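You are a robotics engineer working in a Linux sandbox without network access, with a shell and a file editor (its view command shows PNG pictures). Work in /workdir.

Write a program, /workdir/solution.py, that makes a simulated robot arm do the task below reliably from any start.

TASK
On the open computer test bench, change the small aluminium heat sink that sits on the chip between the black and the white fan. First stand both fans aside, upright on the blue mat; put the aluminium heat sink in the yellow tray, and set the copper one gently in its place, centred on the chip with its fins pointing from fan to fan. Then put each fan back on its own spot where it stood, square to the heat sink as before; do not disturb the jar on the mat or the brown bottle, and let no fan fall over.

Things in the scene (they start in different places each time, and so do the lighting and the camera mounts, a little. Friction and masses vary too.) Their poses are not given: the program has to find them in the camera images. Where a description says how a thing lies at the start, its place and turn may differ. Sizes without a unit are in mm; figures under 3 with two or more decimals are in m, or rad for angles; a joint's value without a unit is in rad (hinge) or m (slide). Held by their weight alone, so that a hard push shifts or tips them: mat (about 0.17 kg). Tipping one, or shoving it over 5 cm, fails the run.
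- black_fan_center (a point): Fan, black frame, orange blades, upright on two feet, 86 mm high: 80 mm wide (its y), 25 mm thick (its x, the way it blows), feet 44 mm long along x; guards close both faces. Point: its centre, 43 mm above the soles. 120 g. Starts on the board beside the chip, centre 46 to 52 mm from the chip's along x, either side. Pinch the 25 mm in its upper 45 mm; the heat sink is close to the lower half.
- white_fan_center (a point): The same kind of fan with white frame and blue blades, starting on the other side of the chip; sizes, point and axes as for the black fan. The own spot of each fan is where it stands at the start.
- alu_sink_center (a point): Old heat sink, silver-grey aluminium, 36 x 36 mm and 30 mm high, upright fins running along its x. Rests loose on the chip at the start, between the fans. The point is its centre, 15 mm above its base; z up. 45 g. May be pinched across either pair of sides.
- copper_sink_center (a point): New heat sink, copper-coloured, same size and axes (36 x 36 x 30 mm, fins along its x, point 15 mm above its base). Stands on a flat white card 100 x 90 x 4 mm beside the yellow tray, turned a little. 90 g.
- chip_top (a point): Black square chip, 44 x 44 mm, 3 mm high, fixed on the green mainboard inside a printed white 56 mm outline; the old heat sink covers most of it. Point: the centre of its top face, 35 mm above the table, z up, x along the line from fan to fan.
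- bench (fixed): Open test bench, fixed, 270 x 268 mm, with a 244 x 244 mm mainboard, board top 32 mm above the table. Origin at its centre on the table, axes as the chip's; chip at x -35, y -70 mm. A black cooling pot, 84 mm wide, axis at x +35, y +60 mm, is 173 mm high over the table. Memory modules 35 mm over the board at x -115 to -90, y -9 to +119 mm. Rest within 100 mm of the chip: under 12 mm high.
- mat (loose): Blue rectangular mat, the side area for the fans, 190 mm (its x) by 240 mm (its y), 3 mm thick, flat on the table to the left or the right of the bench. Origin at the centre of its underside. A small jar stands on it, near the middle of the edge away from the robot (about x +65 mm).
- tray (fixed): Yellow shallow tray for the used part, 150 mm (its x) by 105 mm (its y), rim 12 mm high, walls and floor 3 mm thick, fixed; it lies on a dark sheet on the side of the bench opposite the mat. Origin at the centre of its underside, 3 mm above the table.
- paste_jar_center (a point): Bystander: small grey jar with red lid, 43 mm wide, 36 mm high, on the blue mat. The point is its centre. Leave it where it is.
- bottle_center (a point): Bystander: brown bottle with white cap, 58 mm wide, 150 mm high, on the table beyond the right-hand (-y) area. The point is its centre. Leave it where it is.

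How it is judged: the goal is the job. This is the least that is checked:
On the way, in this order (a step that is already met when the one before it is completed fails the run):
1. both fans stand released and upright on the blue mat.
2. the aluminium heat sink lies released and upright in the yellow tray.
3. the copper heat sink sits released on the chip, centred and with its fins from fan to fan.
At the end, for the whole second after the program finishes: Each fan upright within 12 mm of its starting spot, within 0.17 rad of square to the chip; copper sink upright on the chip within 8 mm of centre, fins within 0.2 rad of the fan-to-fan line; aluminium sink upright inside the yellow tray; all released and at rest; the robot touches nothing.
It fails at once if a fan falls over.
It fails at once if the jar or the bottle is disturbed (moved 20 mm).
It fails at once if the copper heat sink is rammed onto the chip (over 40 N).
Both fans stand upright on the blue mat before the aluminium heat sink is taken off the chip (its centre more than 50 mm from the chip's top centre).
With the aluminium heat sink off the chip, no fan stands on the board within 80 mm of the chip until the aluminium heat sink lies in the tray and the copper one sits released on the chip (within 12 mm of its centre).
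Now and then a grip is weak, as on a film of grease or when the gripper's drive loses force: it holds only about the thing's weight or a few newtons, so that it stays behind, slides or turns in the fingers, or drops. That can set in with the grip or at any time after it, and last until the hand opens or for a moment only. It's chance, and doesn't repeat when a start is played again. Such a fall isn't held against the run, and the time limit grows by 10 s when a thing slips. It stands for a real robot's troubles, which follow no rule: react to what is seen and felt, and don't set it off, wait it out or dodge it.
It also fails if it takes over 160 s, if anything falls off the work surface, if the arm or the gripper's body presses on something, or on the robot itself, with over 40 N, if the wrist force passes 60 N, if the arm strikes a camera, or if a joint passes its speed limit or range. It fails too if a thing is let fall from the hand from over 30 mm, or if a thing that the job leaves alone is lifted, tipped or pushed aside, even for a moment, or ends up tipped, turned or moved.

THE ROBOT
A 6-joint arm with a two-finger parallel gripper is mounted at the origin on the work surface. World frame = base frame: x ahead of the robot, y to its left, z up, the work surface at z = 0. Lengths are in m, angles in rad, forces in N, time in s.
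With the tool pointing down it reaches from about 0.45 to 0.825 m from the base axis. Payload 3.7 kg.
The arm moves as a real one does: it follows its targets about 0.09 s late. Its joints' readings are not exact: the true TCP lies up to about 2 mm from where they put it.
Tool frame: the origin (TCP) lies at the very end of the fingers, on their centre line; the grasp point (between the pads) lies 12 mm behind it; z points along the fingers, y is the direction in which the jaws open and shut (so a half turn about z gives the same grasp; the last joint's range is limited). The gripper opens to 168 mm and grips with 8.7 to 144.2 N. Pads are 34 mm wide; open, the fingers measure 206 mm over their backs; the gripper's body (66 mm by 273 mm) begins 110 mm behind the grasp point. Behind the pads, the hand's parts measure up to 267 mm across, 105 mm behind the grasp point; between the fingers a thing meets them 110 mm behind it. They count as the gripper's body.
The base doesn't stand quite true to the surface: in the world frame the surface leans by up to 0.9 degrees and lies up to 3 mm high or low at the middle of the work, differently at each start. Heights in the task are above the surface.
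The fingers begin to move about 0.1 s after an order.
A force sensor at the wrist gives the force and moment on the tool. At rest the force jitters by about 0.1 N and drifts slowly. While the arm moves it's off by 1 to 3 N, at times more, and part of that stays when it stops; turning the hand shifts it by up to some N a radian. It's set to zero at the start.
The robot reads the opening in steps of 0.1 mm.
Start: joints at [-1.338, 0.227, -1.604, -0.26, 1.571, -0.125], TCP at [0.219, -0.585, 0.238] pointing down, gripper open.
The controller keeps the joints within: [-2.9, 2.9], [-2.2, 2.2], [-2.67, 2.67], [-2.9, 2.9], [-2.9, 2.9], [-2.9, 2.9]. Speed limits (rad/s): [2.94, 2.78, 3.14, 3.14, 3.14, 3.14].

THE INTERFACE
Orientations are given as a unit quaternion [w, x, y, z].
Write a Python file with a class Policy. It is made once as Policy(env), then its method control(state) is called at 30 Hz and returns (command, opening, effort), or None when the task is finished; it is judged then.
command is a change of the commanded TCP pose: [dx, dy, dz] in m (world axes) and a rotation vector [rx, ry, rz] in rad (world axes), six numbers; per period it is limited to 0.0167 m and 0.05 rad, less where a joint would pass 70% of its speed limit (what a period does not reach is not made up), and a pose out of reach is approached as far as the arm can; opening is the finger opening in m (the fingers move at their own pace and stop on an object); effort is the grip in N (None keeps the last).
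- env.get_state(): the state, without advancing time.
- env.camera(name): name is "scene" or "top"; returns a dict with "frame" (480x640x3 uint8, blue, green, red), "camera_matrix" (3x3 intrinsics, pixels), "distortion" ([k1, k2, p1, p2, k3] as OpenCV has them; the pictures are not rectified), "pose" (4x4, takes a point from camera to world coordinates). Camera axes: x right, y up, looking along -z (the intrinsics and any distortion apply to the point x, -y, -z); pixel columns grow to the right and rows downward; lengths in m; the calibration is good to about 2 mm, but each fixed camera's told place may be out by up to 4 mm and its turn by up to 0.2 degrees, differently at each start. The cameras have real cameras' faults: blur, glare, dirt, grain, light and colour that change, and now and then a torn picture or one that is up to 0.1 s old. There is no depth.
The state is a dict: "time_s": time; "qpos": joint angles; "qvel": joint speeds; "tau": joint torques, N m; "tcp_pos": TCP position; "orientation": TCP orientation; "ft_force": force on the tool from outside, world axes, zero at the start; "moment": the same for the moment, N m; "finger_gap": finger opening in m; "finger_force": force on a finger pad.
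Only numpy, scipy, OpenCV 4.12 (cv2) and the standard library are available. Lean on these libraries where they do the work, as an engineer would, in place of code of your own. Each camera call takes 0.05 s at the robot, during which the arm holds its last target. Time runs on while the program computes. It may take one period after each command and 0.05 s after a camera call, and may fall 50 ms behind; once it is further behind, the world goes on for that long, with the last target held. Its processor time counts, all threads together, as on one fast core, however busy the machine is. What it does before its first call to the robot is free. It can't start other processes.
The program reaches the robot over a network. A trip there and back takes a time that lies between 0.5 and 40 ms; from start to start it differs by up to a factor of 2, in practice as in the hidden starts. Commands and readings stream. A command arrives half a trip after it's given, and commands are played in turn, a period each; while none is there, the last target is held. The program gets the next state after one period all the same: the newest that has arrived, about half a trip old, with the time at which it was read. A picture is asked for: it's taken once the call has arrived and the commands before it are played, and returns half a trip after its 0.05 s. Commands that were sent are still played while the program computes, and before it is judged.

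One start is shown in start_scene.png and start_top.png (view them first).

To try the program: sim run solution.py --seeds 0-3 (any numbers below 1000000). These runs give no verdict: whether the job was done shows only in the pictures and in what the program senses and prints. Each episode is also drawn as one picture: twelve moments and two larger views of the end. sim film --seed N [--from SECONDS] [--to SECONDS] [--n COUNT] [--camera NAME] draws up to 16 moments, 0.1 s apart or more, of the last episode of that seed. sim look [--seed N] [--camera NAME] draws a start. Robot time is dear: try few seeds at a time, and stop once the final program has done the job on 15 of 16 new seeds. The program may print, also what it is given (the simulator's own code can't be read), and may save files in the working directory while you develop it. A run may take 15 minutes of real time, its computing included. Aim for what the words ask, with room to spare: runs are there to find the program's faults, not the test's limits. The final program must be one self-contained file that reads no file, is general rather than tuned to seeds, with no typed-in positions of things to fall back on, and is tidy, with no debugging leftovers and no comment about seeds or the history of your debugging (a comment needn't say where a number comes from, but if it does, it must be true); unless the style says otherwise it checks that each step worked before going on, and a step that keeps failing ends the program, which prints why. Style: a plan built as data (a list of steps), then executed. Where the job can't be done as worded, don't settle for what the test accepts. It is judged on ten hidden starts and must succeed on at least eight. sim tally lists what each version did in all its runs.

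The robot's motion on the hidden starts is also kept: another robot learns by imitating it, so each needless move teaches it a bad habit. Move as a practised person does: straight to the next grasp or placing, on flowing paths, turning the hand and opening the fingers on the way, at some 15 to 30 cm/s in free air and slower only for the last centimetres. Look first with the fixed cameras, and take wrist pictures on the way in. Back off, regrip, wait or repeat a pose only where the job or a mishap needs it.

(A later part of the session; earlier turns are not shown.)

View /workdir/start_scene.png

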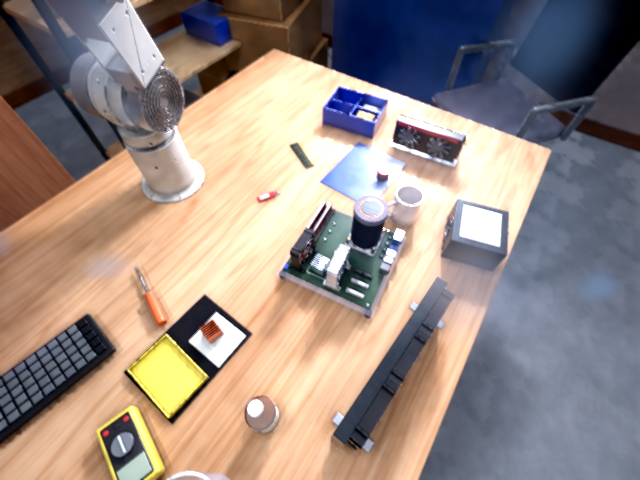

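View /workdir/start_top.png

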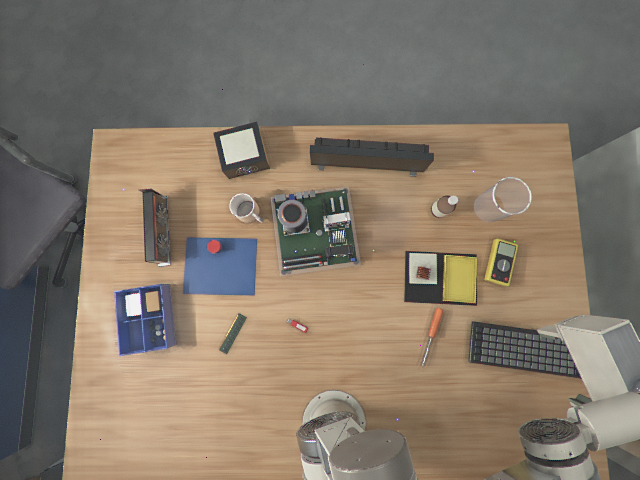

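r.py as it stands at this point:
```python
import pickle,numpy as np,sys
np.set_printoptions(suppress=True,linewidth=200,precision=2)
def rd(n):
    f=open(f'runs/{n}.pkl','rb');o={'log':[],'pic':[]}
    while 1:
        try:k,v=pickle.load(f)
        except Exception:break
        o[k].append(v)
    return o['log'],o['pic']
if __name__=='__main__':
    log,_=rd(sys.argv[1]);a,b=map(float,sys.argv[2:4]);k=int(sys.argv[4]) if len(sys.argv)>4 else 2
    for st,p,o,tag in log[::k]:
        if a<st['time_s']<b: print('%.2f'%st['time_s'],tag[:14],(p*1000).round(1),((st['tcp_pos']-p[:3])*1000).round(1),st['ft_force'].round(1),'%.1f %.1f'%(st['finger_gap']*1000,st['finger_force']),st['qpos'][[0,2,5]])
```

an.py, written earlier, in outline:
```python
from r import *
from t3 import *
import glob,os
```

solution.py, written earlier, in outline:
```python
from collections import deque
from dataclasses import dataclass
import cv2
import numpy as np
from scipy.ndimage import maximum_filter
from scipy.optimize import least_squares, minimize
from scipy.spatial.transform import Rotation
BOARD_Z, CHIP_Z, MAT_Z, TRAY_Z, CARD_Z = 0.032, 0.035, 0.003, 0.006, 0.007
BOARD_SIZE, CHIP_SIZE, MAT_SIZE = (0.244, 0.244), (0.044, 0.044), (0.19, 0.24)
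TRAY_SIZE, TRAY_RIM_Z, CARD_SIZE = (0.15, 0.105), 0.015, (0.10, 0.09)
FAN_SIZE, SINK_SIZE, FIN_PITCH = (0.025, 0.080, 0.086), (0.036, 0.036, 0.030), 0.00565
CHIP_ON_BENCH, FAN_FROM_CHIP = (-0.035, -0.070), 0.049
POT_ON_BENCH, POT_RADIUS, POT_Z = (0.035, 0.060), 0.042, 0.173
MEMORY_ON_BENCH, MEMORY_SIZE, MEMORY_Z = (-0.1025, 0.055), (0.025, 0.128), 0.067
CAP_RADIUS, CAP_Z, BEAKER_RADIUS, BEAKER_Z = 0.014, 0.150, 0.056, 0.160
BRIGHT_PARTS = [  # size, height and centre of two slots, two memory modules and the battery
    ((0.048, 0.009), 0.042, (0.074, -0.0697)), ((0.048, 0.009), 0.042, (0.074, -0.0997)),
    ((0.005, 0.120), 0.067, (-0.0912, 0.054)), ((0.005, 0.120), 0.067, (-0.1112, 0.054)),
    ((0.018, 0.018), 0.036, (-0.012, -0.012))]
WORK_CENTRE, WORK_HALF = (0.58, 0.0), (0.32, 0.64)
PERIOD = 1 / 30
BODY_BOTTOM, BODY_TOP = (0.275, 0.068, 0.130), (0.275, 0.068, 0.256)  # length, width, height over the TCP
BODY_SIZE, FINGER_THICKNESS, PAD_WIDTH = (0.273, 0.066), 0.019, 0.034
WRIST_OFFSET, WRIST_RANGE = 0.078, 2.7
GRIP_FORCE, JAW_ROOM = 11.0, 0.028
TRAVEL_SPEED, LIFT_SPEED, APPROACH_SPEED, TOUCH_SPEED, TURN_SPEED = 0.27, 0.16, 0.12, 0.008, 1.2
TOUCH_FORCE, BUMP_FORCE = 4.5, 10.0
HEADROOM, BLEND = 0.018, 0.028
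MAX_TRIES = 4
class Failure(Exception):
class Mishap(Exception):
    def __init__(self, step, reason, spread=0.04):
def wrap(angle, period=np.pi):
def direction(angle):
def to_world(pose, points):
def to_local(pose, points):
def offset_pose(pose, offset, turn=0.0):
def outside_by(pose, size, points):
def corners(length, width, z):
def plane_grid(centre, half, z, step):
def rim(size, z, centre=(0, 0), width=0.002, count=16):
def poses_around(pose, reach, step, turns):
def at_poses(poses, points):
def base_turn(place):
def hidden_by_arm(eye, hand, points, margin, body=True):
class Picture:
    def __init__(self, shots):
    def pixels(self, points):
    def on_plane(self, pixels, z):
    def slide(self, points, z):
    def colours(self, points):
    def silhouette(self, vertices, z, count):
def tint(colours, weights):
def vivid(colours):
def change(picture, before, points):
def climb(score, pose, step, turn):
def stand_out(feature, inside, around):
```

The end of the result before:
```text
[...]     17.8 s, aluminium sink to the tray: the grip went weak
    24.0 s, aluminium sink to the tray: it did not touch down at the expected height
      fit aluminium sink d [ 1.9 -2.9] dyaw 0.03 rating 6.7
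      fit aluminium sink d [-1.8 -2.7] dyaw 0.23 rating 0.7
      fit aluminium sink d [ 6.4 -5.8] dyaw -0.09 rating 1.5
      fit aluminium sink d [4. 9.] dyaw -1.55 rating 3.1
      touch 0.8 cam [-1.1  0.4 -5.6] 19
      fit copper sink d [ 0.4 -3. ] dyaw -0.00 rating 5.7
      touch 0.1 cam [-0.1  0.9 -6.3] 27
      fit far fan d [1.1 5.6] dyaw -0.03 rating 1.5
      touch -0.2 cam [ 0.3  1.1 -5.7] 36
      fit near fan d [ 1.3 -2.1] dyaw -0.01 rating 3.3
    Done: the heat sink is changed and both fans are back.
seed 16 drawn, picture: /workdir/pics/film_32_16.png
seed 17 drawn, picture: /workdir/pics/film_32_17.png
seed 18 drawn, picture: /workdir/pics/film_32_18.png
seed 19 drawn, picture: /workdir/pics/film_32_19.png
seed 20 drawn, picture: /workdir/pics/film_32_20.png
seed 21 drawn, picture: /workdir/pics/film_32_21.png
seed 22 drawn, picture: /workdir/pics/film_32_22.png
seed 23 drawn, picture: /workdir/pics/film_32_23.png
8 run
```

```bash
cd /workdir; python3 r.py 0.43033 16.6 24.2 2 | cut -c1-125;  sim tally | tail -2
cat > fitbox.py <<'E'
from an import *
import solution
from scipy.optimize import least_squares
D=[]
for ri,n in enumerate(sorted(glob.glob('runs/*'))):
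    log,pics=rd(os.path.basename(n)[:-4]);first=Picture(pics[0][2])
    for _,st,sh in pics[1:]:
        picture=Picture(sh);hand=Arm(st).pose
        pose,z=hand[[0,1,3]],hand[2]+BODY_TOP[2]
        box=to_world(pose,np.vstack([corners(*BODY_BOTTOM),corners(*BODY_TOP)])+[0,0,hand[2]])
        points,normals,lengths=picture.silhouette(box,z,24);across=np.arange(-0.014,0.0141,0.0005)
        sl=picture.slide(box,z)
        for side,normal,length in zip(points,normals,lengths):
            a=side[0]-(side[-1]-side[0])*.06/.88;b=side[-1]+(side[-1]-side[0])*.06/.88
            ia,ib=[np.linalg.norm(sl-q,axis=1).argmin() for q in(a,b)]
            kind=(0 if ia>3 and ib>3 else 2 if ia<4 and ib<4 else 4)
            if kind<4: kind+= length<0.1
            for piece in np.split(side,8 if length>0.1 else 2):
                if length<0.04 or hidden_by_arm(picture.eye,hand,piece,0.008,body=False).any(): continue
                ch=change(picture,first,piece[:,None]+across[:,None]*normal);profile=np.tanh(ch/90).mean(0);fall=profile[:-8]-profile[8:]
                if fall.max()>.25:
                    slant=(piece.mean(0)-picture.eye)[:2]@normal[:2]/(picture.eye[2]-z)
                    D.append([ri,kind,-normal[0],-normal[1],slant,across[4+fall.argmax()]*1000,fall.max(),hand[1]])
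D=np.array(D);np.save('D.npy',D);N=int(D[:,0].max())+1;r=D[:,0].astype(int);k=D[:,1].astype(int)
print(np.bincount(k))
def res(p):
    e=p[7:].reshape(N,3)[r];off=np.array([p[0],p[1],p[2],p[3],p[4]])[k];dz=np.array([p[5],p[5],p[6],p[6],(p[5]+p[6])/2])[k]
    return np.r_[D[:,2]*e[:,0]+D[:,3]*e[:,1]+D[:,4]*(dz-e[:,2])+off-D[:,5],(p[7:].reshape(N,3)/[3,3,2.3]).ravel(),p[:7]/10]
f=least_squares(res,np.zeros(7+3*N),loss='soft_l1');print(f.x[:7]);print(f.x[7:].reshape(N,3).T)
for j in range(5):
    q=f.fun[:len(D)][k==j]
    if len(q):print(j,np.median(abs(q)).round(2),(abs(q)>3).mean().round(2))
E
python3 fitbox.py
```

```text
16.84 place aluminiu [  631.7   -38.     45.4 -3312.4] [ 0.5 -0.5  1.2] [ 0.1 -0.7  0.5] 36.0 11.0 [-0.18 -1.84  1.56]
16.91 place aluminiu [  631.7   -38.     47.1 -3312.4] [ 0.5 -0.5 -0.5] [ 0.6 -0.9 -0.4] 36.0 10.5 [-0.18 -1.84  1.56]
16.98 place aluminiu [  631.7   -38.     46.6 -3312.4] [ 0.4 -0.5 -0. ] [ 0.2 -0.9  0.1] 36.0 2.7 [-0.18 -1.84  1.56]
17.04 place aluminiu [  631.7   -38.     46.6 -3312.4] [-0.1 -0.5  0.1] [-0.5 -0.9 -1. ] 36.0 2.4 [-0.18 -1.84  1.56]
17.11 place aluminiu [  631.7   -38.     46.6 -3312.4] [-0.  -0.5  0.6] [-0.3 -1.2  0.4] 36.0 2.4 [-0.18 -1.84  1.56]
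17.18 place aluminiu [  631.7   -38.1    46.6 -3312.4] [-0.  -0.4  0.8] [-0.2 -0.8  0.1] 36.0 2.4 [-0.18 -1.84  1.56]
17.24 place aluminiu [  631.8   -38.1    46.6 -3312.4] [-0.2 -0.4  0.7] [ 0.1 -0.9  0.4] 36.0 2.4 [-0.18 -1.84  1.56]
17.31 place aluminiu [  631.9   -38.2    46.6 -3312.3] [-0.3 -0.3  0.7] [ 0.  -0.8  0.1] 36.0 2.4 [-0.18 -1.84  1.56]
17.38 place aluminiu [  632.    -38.3    46.6 -3312.3] [-0.5 -0.2  0.6] [ 0.1 -0.7  0.4] 36.0 2.4 [-0.18 -1.84  1.56]
17.44 place aluminiu [  632.1   -38.4    46.6 -3312.3] [-0.6 -0.2  0.6] [-0.1 -0.9 -0.3] 36.0 2.4 [-0.18 -1.84  1.56]
17.51 place aluminiu [  632.2   -38.5    46.6 -3312.3] [-0.4 -0.2  0.8] [-0.1 -1.1 -0.3] 36.0 2.4 [-0.18 -1.83  1.56]
17.57 place aluminiu [  632.2   -38.5    46.6 -3312.3] [-0.1 -0.4  1.1] [ 0.4 -1.1 -0. ] 36.0 2.4 [-0.18 -1.83  1.56]
17.64 place aluminiu [  632.2   -38.5    47.8 -3312.3] [ 0.1 -0.5  0.1] [ 0.2 -0.8 -0. ] 36.0 2.4 [-0.18 -1.83  1.56]
17.71 place aluminiu [  632.2   -38.5    47.8 -3312.3] [ 0.1 -0.5  0.1] [ 0.4 -1.1  0.6] 36.0 2.4 [-0.18 -1.83  1.56]
17.77 place aluminiu [  632.2   -38.5    47.8 -3312.3] [-0.2 -0.5  0.1] [-0.  -0.6 -0.2] 37.1 0.0 [-0.18 -1.83  1.56]
17.84 pick aluminium [  632.2   -38.5    47.6 -3312.3] [-0.1 -0.5  0.5] [-0.3 -0.8  0.2] 44.5 0.0 [-0.18 -1.83  1.56]
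17.91 pick aluminium [  632.2   -38.5    47.3 -3312.3] [-0.1 -0.5  1.1] [-0.2 -1.1  0. ] 54.1 0.0 [-0.18 -1.83  1.56]
17.98 pick aluminium [  632.2   -38.5    46.7 -3312.3] [-0.1 -0.5  1.7] [-0.2 -0.8 -0.1] 61.5 0.0 [-0.18 -1.83  1.56]
18.04 pick aluminium [  632.2   -38.5    46.1 -3312.3] [-0.  -0.4  2.2] [-0.3 -0.9 -0.2] 63.4 0.0 [-0.18 -1.83  1.56]
18.11 pick aluminium [  632.2   -38.5    45.6 -3312.3] [ 0.3 -0.5  2.9] [-0.4 -1.   0.2] 63.8 0.0 [-0.18 -1.83  1.56]
18.18 pick aluminium [  632.2   -38.6    45.2 -3312.3] [ 0.6 -0.5  3. ] [ 0.1 -0.9  0.1] 63.9 0.0 [-0.18 -1.83  1.56]
18.24 pick aluminium [  632.2   -38.6    45.  -3312.3] [ 0.7 -0.5  2.5] [-0.  -1.2 -0.5] 63.9 0.0 [-0.18 -1.83  1.56]
18.31 pick aluminium [  632.2   -38.6    45.  -3312.3] [ 0.7 -0.5  1.9] [-0.3 -0.8 -0.5] 63.9 0.0 [-0.18 -1.83  1.56]
18.38 pick aluminium [  632.2   -38.6    45.  -3312.3] [ 0.6 -0.5  1.3] [-0.2 -1.1 -0.4] 63.9 0.0 [-0.18 -1.83  1.56]
18.44 pick aluminium [  632.2   -38.6    45.  -3312.3] [ 0.4 -0.5  1.1] [-0.2 -0.8 -0.5] 62.9 0.0 [-0.18 -1.83  1.56]
18.77 place aluminiu [  632.2   -38.6    45.4 -3312.3] [ 0.2 -0.5  0.5] [-0.1 -0.8  0.7] 36.0 11.0 [-0.18 -1.83  1.56]
18.84 place aluminiu [  632.2   -38.6    47.1 -3312.3] [ 0.2 -0.5 -1.2] [ 0.1 -0.8  0.9] 36.0 11.0 [-0.18 -1.83  1.56]
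18.91 place aluminiu [  632.2   -38.6    50.9 -3312.3] [ 0.2 -0.5 -4.9] [ 0.2 -1.1 -0.8] 36.0 11.0 [-0.18 -1.83  1.56]
18.98 place aluminiu [  632.2   -38.6    56.7 -3312.3] [ -0.5  -0.4 -10.5] [ 0.1 -1.  -0.9] 36.0 11.0 [-0.18 -1.83  1.56]
19.04 place aluminiu [  632.2   -38.6    64.7 -3312.3] [ -1.7  -0.2 -16.8] [-1.1 -1.  -2.4] 36.0 11.0 [-0.18 -1.83  1.56]
19.11 place aluminiu [  631.9   -38.     74.  -3312. ] [ -1.8  -0.7 -21.3] [ 0.5 -2.6 -2.4] 36.0 11.0 [-0.18 -1.83  1.56]
19.18 place aluminiu [  630.9   -35.5    83.  -3310.8] [ -0.2  -3.3 -22.1] [-0.  -1.4 -1.3] 36.0 11.0 [-0.18 -1.83  1.56]
19.24 place aluminiu [  628.5   -29.9    90.  -3308.2] [  2.8  -9.  -19. ] [ 1.8 -2.1  0.3] 36.0 11.0 [-0.18 -1.82  1.56]
19.31 place aluminiu [  624.7   -21.     94.8 -3304. ] [  6.6 -17.1 -13.5] [ 0.8 -3.1  0.2] 36.0 10.8 [-0.18 -1.82  1.56]
19.38 place aluminiu [  619.5    -8.7    97.5 -3298.2] [ 10.9 -25.8  -7. ] [ 2.  -2.3 -0.2] 36.0 5.7 [-0.18 -1.82  1.56]
19.44 place aluminiu [  613.2     6.2    98.5 -3291.2] [ 14.9 -33.4  -1.1] [ 1.7 -2.9  2.3] 36.0 5.5 [-0.17 -1.82  1.57]
19.51 place aluminiu [  606.2    22.5    98.5 -3283.5] [ 16.9 -38.2   1.9] [ 0.9 -2.9  1.2] 36.0 5.5 [-0.15 -1.84  1.58]
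19.57 place aluminiu [  599.2    39.1    98.3 -3275.7] [ 16.7 -39.6   2.2] [ 1.7 -1.8  0. ] 36.0 5.5 [-0.13 -1.86  1.6 ]
19.64 place aluminiu [  592.2    55.7    98.2 -3267.9] [ 16.2 -39.4   1.8] [ 1.1 -1.6  0.6] 36.0 5.5 [-0.1  -1.89  1.62]
19.71 place aluminiu [  585.1    72.2    98.  -3260.1] [ 15.8 -38.8   1.4] [-0.9 -0.1 -1.9] 36.0 5.5 [-0.07 -1.91  1.63]
19.77 place aluminiu [  578.1    88.8    97.9 -3252.3] [ 15.7 -38.4   1.3] [ 0.3 -1.3 -1.7] 36.0 5.5 [-0.05 -1.93  1.65]
19.84 place aluminiu [  571.1   105.4    97.8 -3244.5] [ 15.6 -38.2   1.3] [-2.8 -1.2 -0.4] 36.0 5.5 [-0.02 -1.95  1.67]
19.91 place aluminiu [  564.    121.9    97.6 -3236.7] [ 15.6 -38.2   1.3] [0.5 0.1 1.7] 36.0 5.5 [ 0.01 -1.97  1.69]
19.98 place aluminiu [  557.    138.5    97.5 -3228.9] [ 15.6 -38.3   1.3] [ 1.2 -0.5  0.2] 36.0 5.5 [ 0.04 -1.98  1.71]
20.04 place aluminiu [  550.    155.1    97.3 -3221. ] [ 15.6 -38.3   1.3] [-1.1 -0.2 -2.6] 36.0 5.5 [ 0.07 -2.    1.74]
20.11 place aluminiu [  543.    171.7    97.2 -3213.2] [ 15.6 -38.3   1.4] [-1.5  2.2 -0.8] 36.0 5.5 [ 0.1  -2.01  1.76]
20.18 place aluminiu [  535.9   188.2    97.  -3205.4] [ 15.6 -38.4   1.4] [-1.2 -1.1  0.7] 36.0 5.5 [ 0.13 -2.02  1.78]
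20.24 place aluminiu [  528.9   204.8    96.9 -3197.6] [ 15.6 -38.4   1.4] [-1.5 -1.6  0.2] 36.0 5.5 [ 0.16 -2.03  1.8 ]
20.31 place aluminiu [  521.9   221.4    96.7 -3189.8] [ 15.6 -38.4   1.4] [ 0.7 -2.4 -2.2] 36.0 5.5 [ 0.19 -2.03  1.83]
20.38 place aluminiu [  514.8   237.9    96.6 -3182. ] [ 15.6 -38.4   1.4] [ 1.4 -2.2  0.2] 36.0 5.5 [ 0.22 -2.03  1.85]
20.44 place aluminiu [  507.8   254.5    96.5 -3174.2] [ 15.5 -38.5   1.4] [ 1.5 -0.4  0.8] 36.0 5.5 [ 0.25 -2.04  1.87]
20.51 place aluminiu [  500.8   271.1    96.3 -3166.4] [ 15.5 -38.5   1.5] [-0.5 -0.2  2.7] 36.0 5.5 [ 0.29 -2.04  1.9 ]
20.57 place aluminiu [  493.7   287.6    96.2 -3158.6] [ 15.  -38.7   1.4] [ 0.3 -0.3 -0.6] 36.0 5.5 [ 0.32 -2.04  1.92]
20.64 place aluminiu [  486.7   304.2    96.  -3150.8] [ 15.1 -38.7   1.6] [ 1.1 -0.3  0.4] 36.0 5.5 [ 0.35 -2.03  1.95]
20.71 place aluminiu [  479.7   320.8    95.9 -3143. ] [ 15.3 -38.6   1.8] [-1.6 -0.4 -1.5] 36.0 5.5 [ 0.38 -2.03  1.97]
20.77 place aluminiu [  472.6   337.3    95.7 -3135.2] [ 15.3 -38.7   1.8] [0.1 2.1 1.2] 36.0 5.5 [ 0.41 -2.02  1.99]
20.84 place aluminiu [  465.6   353.9    95.6 -3127.4] [ 15.2 -38.7   1.8] [-0.  -0.8 -0.6] 36.0 5.5 [ 0.45 -2.01  2.02]
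20.91 place aluminiu [  458.6   370.5    95.4 -3119.6] [ 15.2 -38.7   1.8] [ 1.6 -0.2  1.2] 36.0 5.5 [ 0.48 -2.    2.04]
20.98 place aluminiu [  451.9   386.3    94.8 -3112.1] [ 14.9 -38.    2.2] [ 0.7 -1.5  0.9] 36.0 5.5 [ 0.51 -1.98  2.06]
21.04 place aluminiu [  446.    400.1    92.9 -3105.6] [ 13.7 -35.3   4. ] [ 0.3 -0.  -0.3] 36.0 5.5 [ 0.54 -1.97  2.09]
21.11 place aluminiu [  441.5   410.7    89.  -3100.6] [ 11.4 -29.7   7.6] [0.  2.1 0.5] 36.0 5.5 [ 0.57 -1.95  2.11]
21.18 place aluminiu [  438.4   418.     83.  -3097.2] [  8.2 -22.   12.5] [-1.1  1.2  0.5] 36.0 5.5 [ 0.6  -1.93  2.13]
21.24 place aluminiu [  436.7   422.     74.8 -3095.3] [  4.5 -13.9  17.5] [-1.8  1.  -1.5] 36.0 5.5 [ 0.62 -1.92  2.14]
21.31 place aluminiu [  436.1   423.4    65.1 -3094.6] [ 1.6 -6.5 22.1] [-1.2  0.6  1.4] 36.0 5.5 [ 0.63 -1.92  2.15]
21.38 place aluminiu [  436.    423.5    54.7 -3094.6] [-0.1 -1.7 24.7] [-1.3 -0.1 -1.7] 36.0 5.5 [ 0.64 -1.91  2.16]
21.44 place aluminiu [  436.    423.5    44.8 -3094.6] [-0.3  0.5 25.6] [-0.8 -0.   1.1] 36.0 5.5 [ 0.64 -1.92  2.16]
21.51 place aluminiu [  436.    423.5    35.9 -3094.6] [-0.3  0.6 24. ] [0.8 0.4 1.1] 36.0 5.5 [ 0.64 -1.92  2.17]
21.57 place aluminiu [  436.    423.5    28.8 -3094.6] [-0.6  0.2 20.3] [-1.  -0.7 -2.6] 36.0 5.5 [ 0.64 -1.93  2.17]
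21.64 place aluminiu [  436.    423.5    23.7 -3094.6] [-1.  -0.3 15.4] [-1.3 -1.  -1.7] 36.0 5.5 [ 0.64 -1.93  2.17]
21.71 place aluminiu [  436.    423.5    20.5 -3094.6] [-1.3 -0.7 10.2] [ 0.  -0.8 -1.4] 36.0 5.5 [ 0.64 -1.94  2.17]
21.77 place aluminiu [  436.    423.5    18.7 -3094.6] [-1.4 -0.9  5.7] [ 0.7 -0.5 -2.2] 36.0 5.5 [ 0.64 -1.94  2.17]
21.84 place aluminiu [  436.    423.5    17.9 -3094.6] [-1.2 -0.9  2.8] [ 0.5 -0.3 -1.9] 36.0 5.5 [ 0.64 -1.94  2.17]
21.91 place aluminiu [  436.    423.5    17.4 -3094.6] [-0.7 -0.7  1.8] [-0.1 -1.3 -0.8] 36.0 5.5 [ 0.64 -1.94  2.17]
21.98 place aluminiu [  436.    423.5    16.9 -3094.6] [-0.1 -0.4  2.3] [-0.2 -0.8 -0.4] 36.0 5.5 [ 0.64 -1.94  2.17]
22.04 place aluminiu [  436.    423.5    16.3 -3094.6] [ 0.5 -0.1  3.1] [-0.  -0.3 -0.2] 36.0 5.5 [ 0.64 -1.94  2.17]
22.11 place aluminiu [  436.    423.5    15.8 -3094.6] [0.8 0.1 3.7] [ 0.2 -0.9 -0. ] 36.0 5.5 [ 0.64 -1.94  2.17]
22.18 place aluminiu [  436.    423.5    15.3 -3094.6] [0.8 0.  3.7] [-0.2 -0.4  0.1] 36.0 5.5 [ 0.64 -1.94  2.17]
22.24 place aluminiu [  436.    423.5    14.7 -3094.6] [ 0.6 -0.2  3.2] [ 0.1 -0.5 -0.5] 36.0 5.5 [ 0.64 -1.94  2.17]
22.31 place aluminiu [  436.    423.5    14.2 -3094.6] [ 0.4 -0.4  2.7] [-0.1 -0.  -0.5] 36.0 5.5 [ 0.64 -1.94  2.17]
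22.38 place aluminiu [  436.    423.5    13.7 -3094.6] [ 0.2 -0.5  2.4] [ 0.3 -0.  -0.5] 36.0 5.5 [ 0.64 -1.94  2.17]
22.44 place aluminiu [  436.    423.5    13.1 -3094.6] [ 0.2 -0.5  2.3] [ 0.2 -0.3 -0.5] 36.0 5.5 [ 0.64 -1.94  2.17]
22.51 place aluminiu [  436.    423.5    12.6 -3094.6] [ 0.2 -0.5  2.2] [-0.4 -0.4 -0.5] 36.0 5.5 [ 0.64 -1.94  2.17]
22.57 place aluminiu [  436.    423.5    12.1 -3094.6] [ 0.2 -0.5  2.2] [-0.3 -0.3 -0.4] 36.0 5.5 [ 0.64 -1.94  2.17]
22.64 place aluminiu [  436.    423.5    11.5 -3094.6] [ 0.2 -0.5  2.2] [-0.2 -0.4 -0.4] 36.0 5.5 [ 0.64 -1.94  2.17]
22.71 place aluminiu [  436.    423.5    11.  -3094.6] [ 0.1 -0.5  2.2] [-0.1 -0.3 -0.5] 36.0 5.5 [ 0.64 -1.94  2.17]
22.77 place aluminiu [  436.    423.5    10.5 -3094.6] [ 0.1 -0.5  2.2] [-0.3 -0.4 -0.4] 36.0 5.5 [ 0.64 -1.94  2.17]
22.84 place aluminiu [  436.    423.5     9.9 -3094.6] [ 0.2 -0.4  2.2] [-0.6 -0.8  0.4] 36.0 5.5 [ 0.64 -1.94  2.17]
22.91 place aluminiu [  436.    423.5     9.4 -3094.6] [ 0.2 -0.4  2.3] [-0.1 -0.5  0.4] 36.0 5.5 [ 0.64 -1.94  2.17]
22.98 place aluminiu [  436.    423.5     8.9 -3094.6] [ 0.2 -0.4  2.3] [ 0.  -0.   0.4] 36.0 5.5 [ 0.64 -1.94  2.17]
23.04 place aluminiu [  436.    423.5     8.3 -3094.6] [ 0.2 -0.4  2.2] [ 0.1 -0.7  0.9] 36.0 5.5 [ 0.64 -1.94  2.17]
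23.11 place aluminiu [  436.    423.5     7.8 -3094.6] [ 0.2 -0.4  2.2] [ 0.3 -0.8  0.3] 36.0 5.5 [ 0.64 -1.94  2.17]
23.18 place aluminiu [  436.    423.5     7.3 -3094.6] [ 0.2 -0.4  2.2] [ 0.8 -0.5  0.6] 36.0 5.5 [ 0.64 -1.94  2.17]
23.24 place aluminiu [  436.    423.5     6.7 -3094.6] [ 0.1 -0.4  2.2] [ 0.6 -0.7  0.5] 36.0 5.5 [ 0.64 -1.94  2.17]
23.31 place aluminiu [  436.    423.5     6.2 -3094.6] [ 0.1 -0.5  2.2] [ 0.7 -0.5  0.6] 36.0 5.5 [ 0.64 -1.94  2.17]
23.38 place aluminiu [  436.    423.5     5.7 -3094.6] [ 0.1 -0.5  2.1] [ 0.4 -0.1  0.7] 36.0 5.5 [ 0.64 -1.94  2.17]
23.44 place aluminiu [  436.    423.5     5.3 -3094.6] [ 0.1 -0.5  2. ] [ 0.5 -0.3  0.9] 36.0 5.5 [ 0.64 -1.94  2.17]
23.51 place aluminiu [  436.    423.5     5.  -3094.6] [ 0.1 -0.5  1.8] [ 0.2 -0.7  0.6] 36.0 5.5 [ 0.64 -1.94  2.17]
23.57 place aluminiu [  436.    423.5     4.8 -3094.6] [ 0.1 -0.5  1.5] [ 0.2 -0.4  0.6] 36.0 5.5 [ 0.64 -1.94  2.17]
23.64 place aluminiu [  436.    423.5     4.7 -3094.6] [ 0.1 -0.5  1.2] [ 0.2 -0.2  0.6] 36.0 5.5 [ 0.64 -1.94  2.17]
23.71 place aluminiu [  436.    423.5     4.6 -3094.6] [ 0.1 -0.5  1. ] [ 0.2 -0.5  0.4] 36.0 5.5 [ 0.64 -1.94  2.17]
23.77 place aluminiu [  436.    423.5     5.5 -3094.6] [ 0.1 -0.5 -0. ] [ 0.2 -0.3  0.5] 36.0 5.5 [ 0.64 -1.94  2.17]
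23.84 place aluminiu [  436.    423.5     5.5 -3094.6] [ 0.1 -0.5 -0. ] [ 0.1 -0.5  0.5] 36.0 5.5 [ 0.64 -1.94  2.17]
23.91 place aluminiu [  436.    423.5     5.5 -3094.6] [ 0.1 -0.5  0. ] [ 0.1 -0.6 -0.6] 36.0 5.5 [ 0.64 -1.94  2.17]
23.98 place aluminiu [  436.    423.5     5.6 -3094.6] [ 0.  -0.5  0.2] [ 0.  -0.8 -0.1] 40.3 0.0 [ 0.64 -1.94  2.17]
24.04 place aluminiu [  436.    423.5     6.6 -3094.6] [ 0.  -0.5 -0.6] [ 0.2 -0.7  0.2] 49.2 0.0 [ 0.64 -1.94  2.17]
24.11 place aluminiu [  436.    423.5     9.3 -3094.6] [-0.  -0.5 -3.1] [ 0.1 -0.8  0. ] 58.9 0.0 [ 0.64 -1.94  2.17]
24.18 place aluminiu [  436.    423.5    14.1 -3094.6] [-0.3 -0.7 -7.6] [ 0.7 -0.4 -0.3] 62.8 0.0 [ 0.64 -1.94  2.17]
version 7, dev.py: 8 runs, on seeds 16-23; peak wrist force 14 N, highest fall 0 mm, largest shift of a thing to be left alone 6 mm
The program as it stands hasn't run.
[127 170 212  12  49]
[ 0.27 -0.08 -0.57 -0.42 -1.23  5.43 -1.11]
[[-2.3   1.75  0.33  0.93 -0.42 -1.13 -3.66  2.91 -3.02 -3.64  0.36]
 [-3.44 -1.46 -0.45  0.79  0.59  0.39 -5.93 -6.39 -2.56 -5.8  -1.04]
 [ 1.45  2.1  -1.85  0.74 -1.93 -2.94  2.74  0.44 -0.26 -2.3   0.79]]
0 0.66 0.02
1 0.67 0.01
2 0.81 0.07
3 0.43 0.0
4 0.74 0.02
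```

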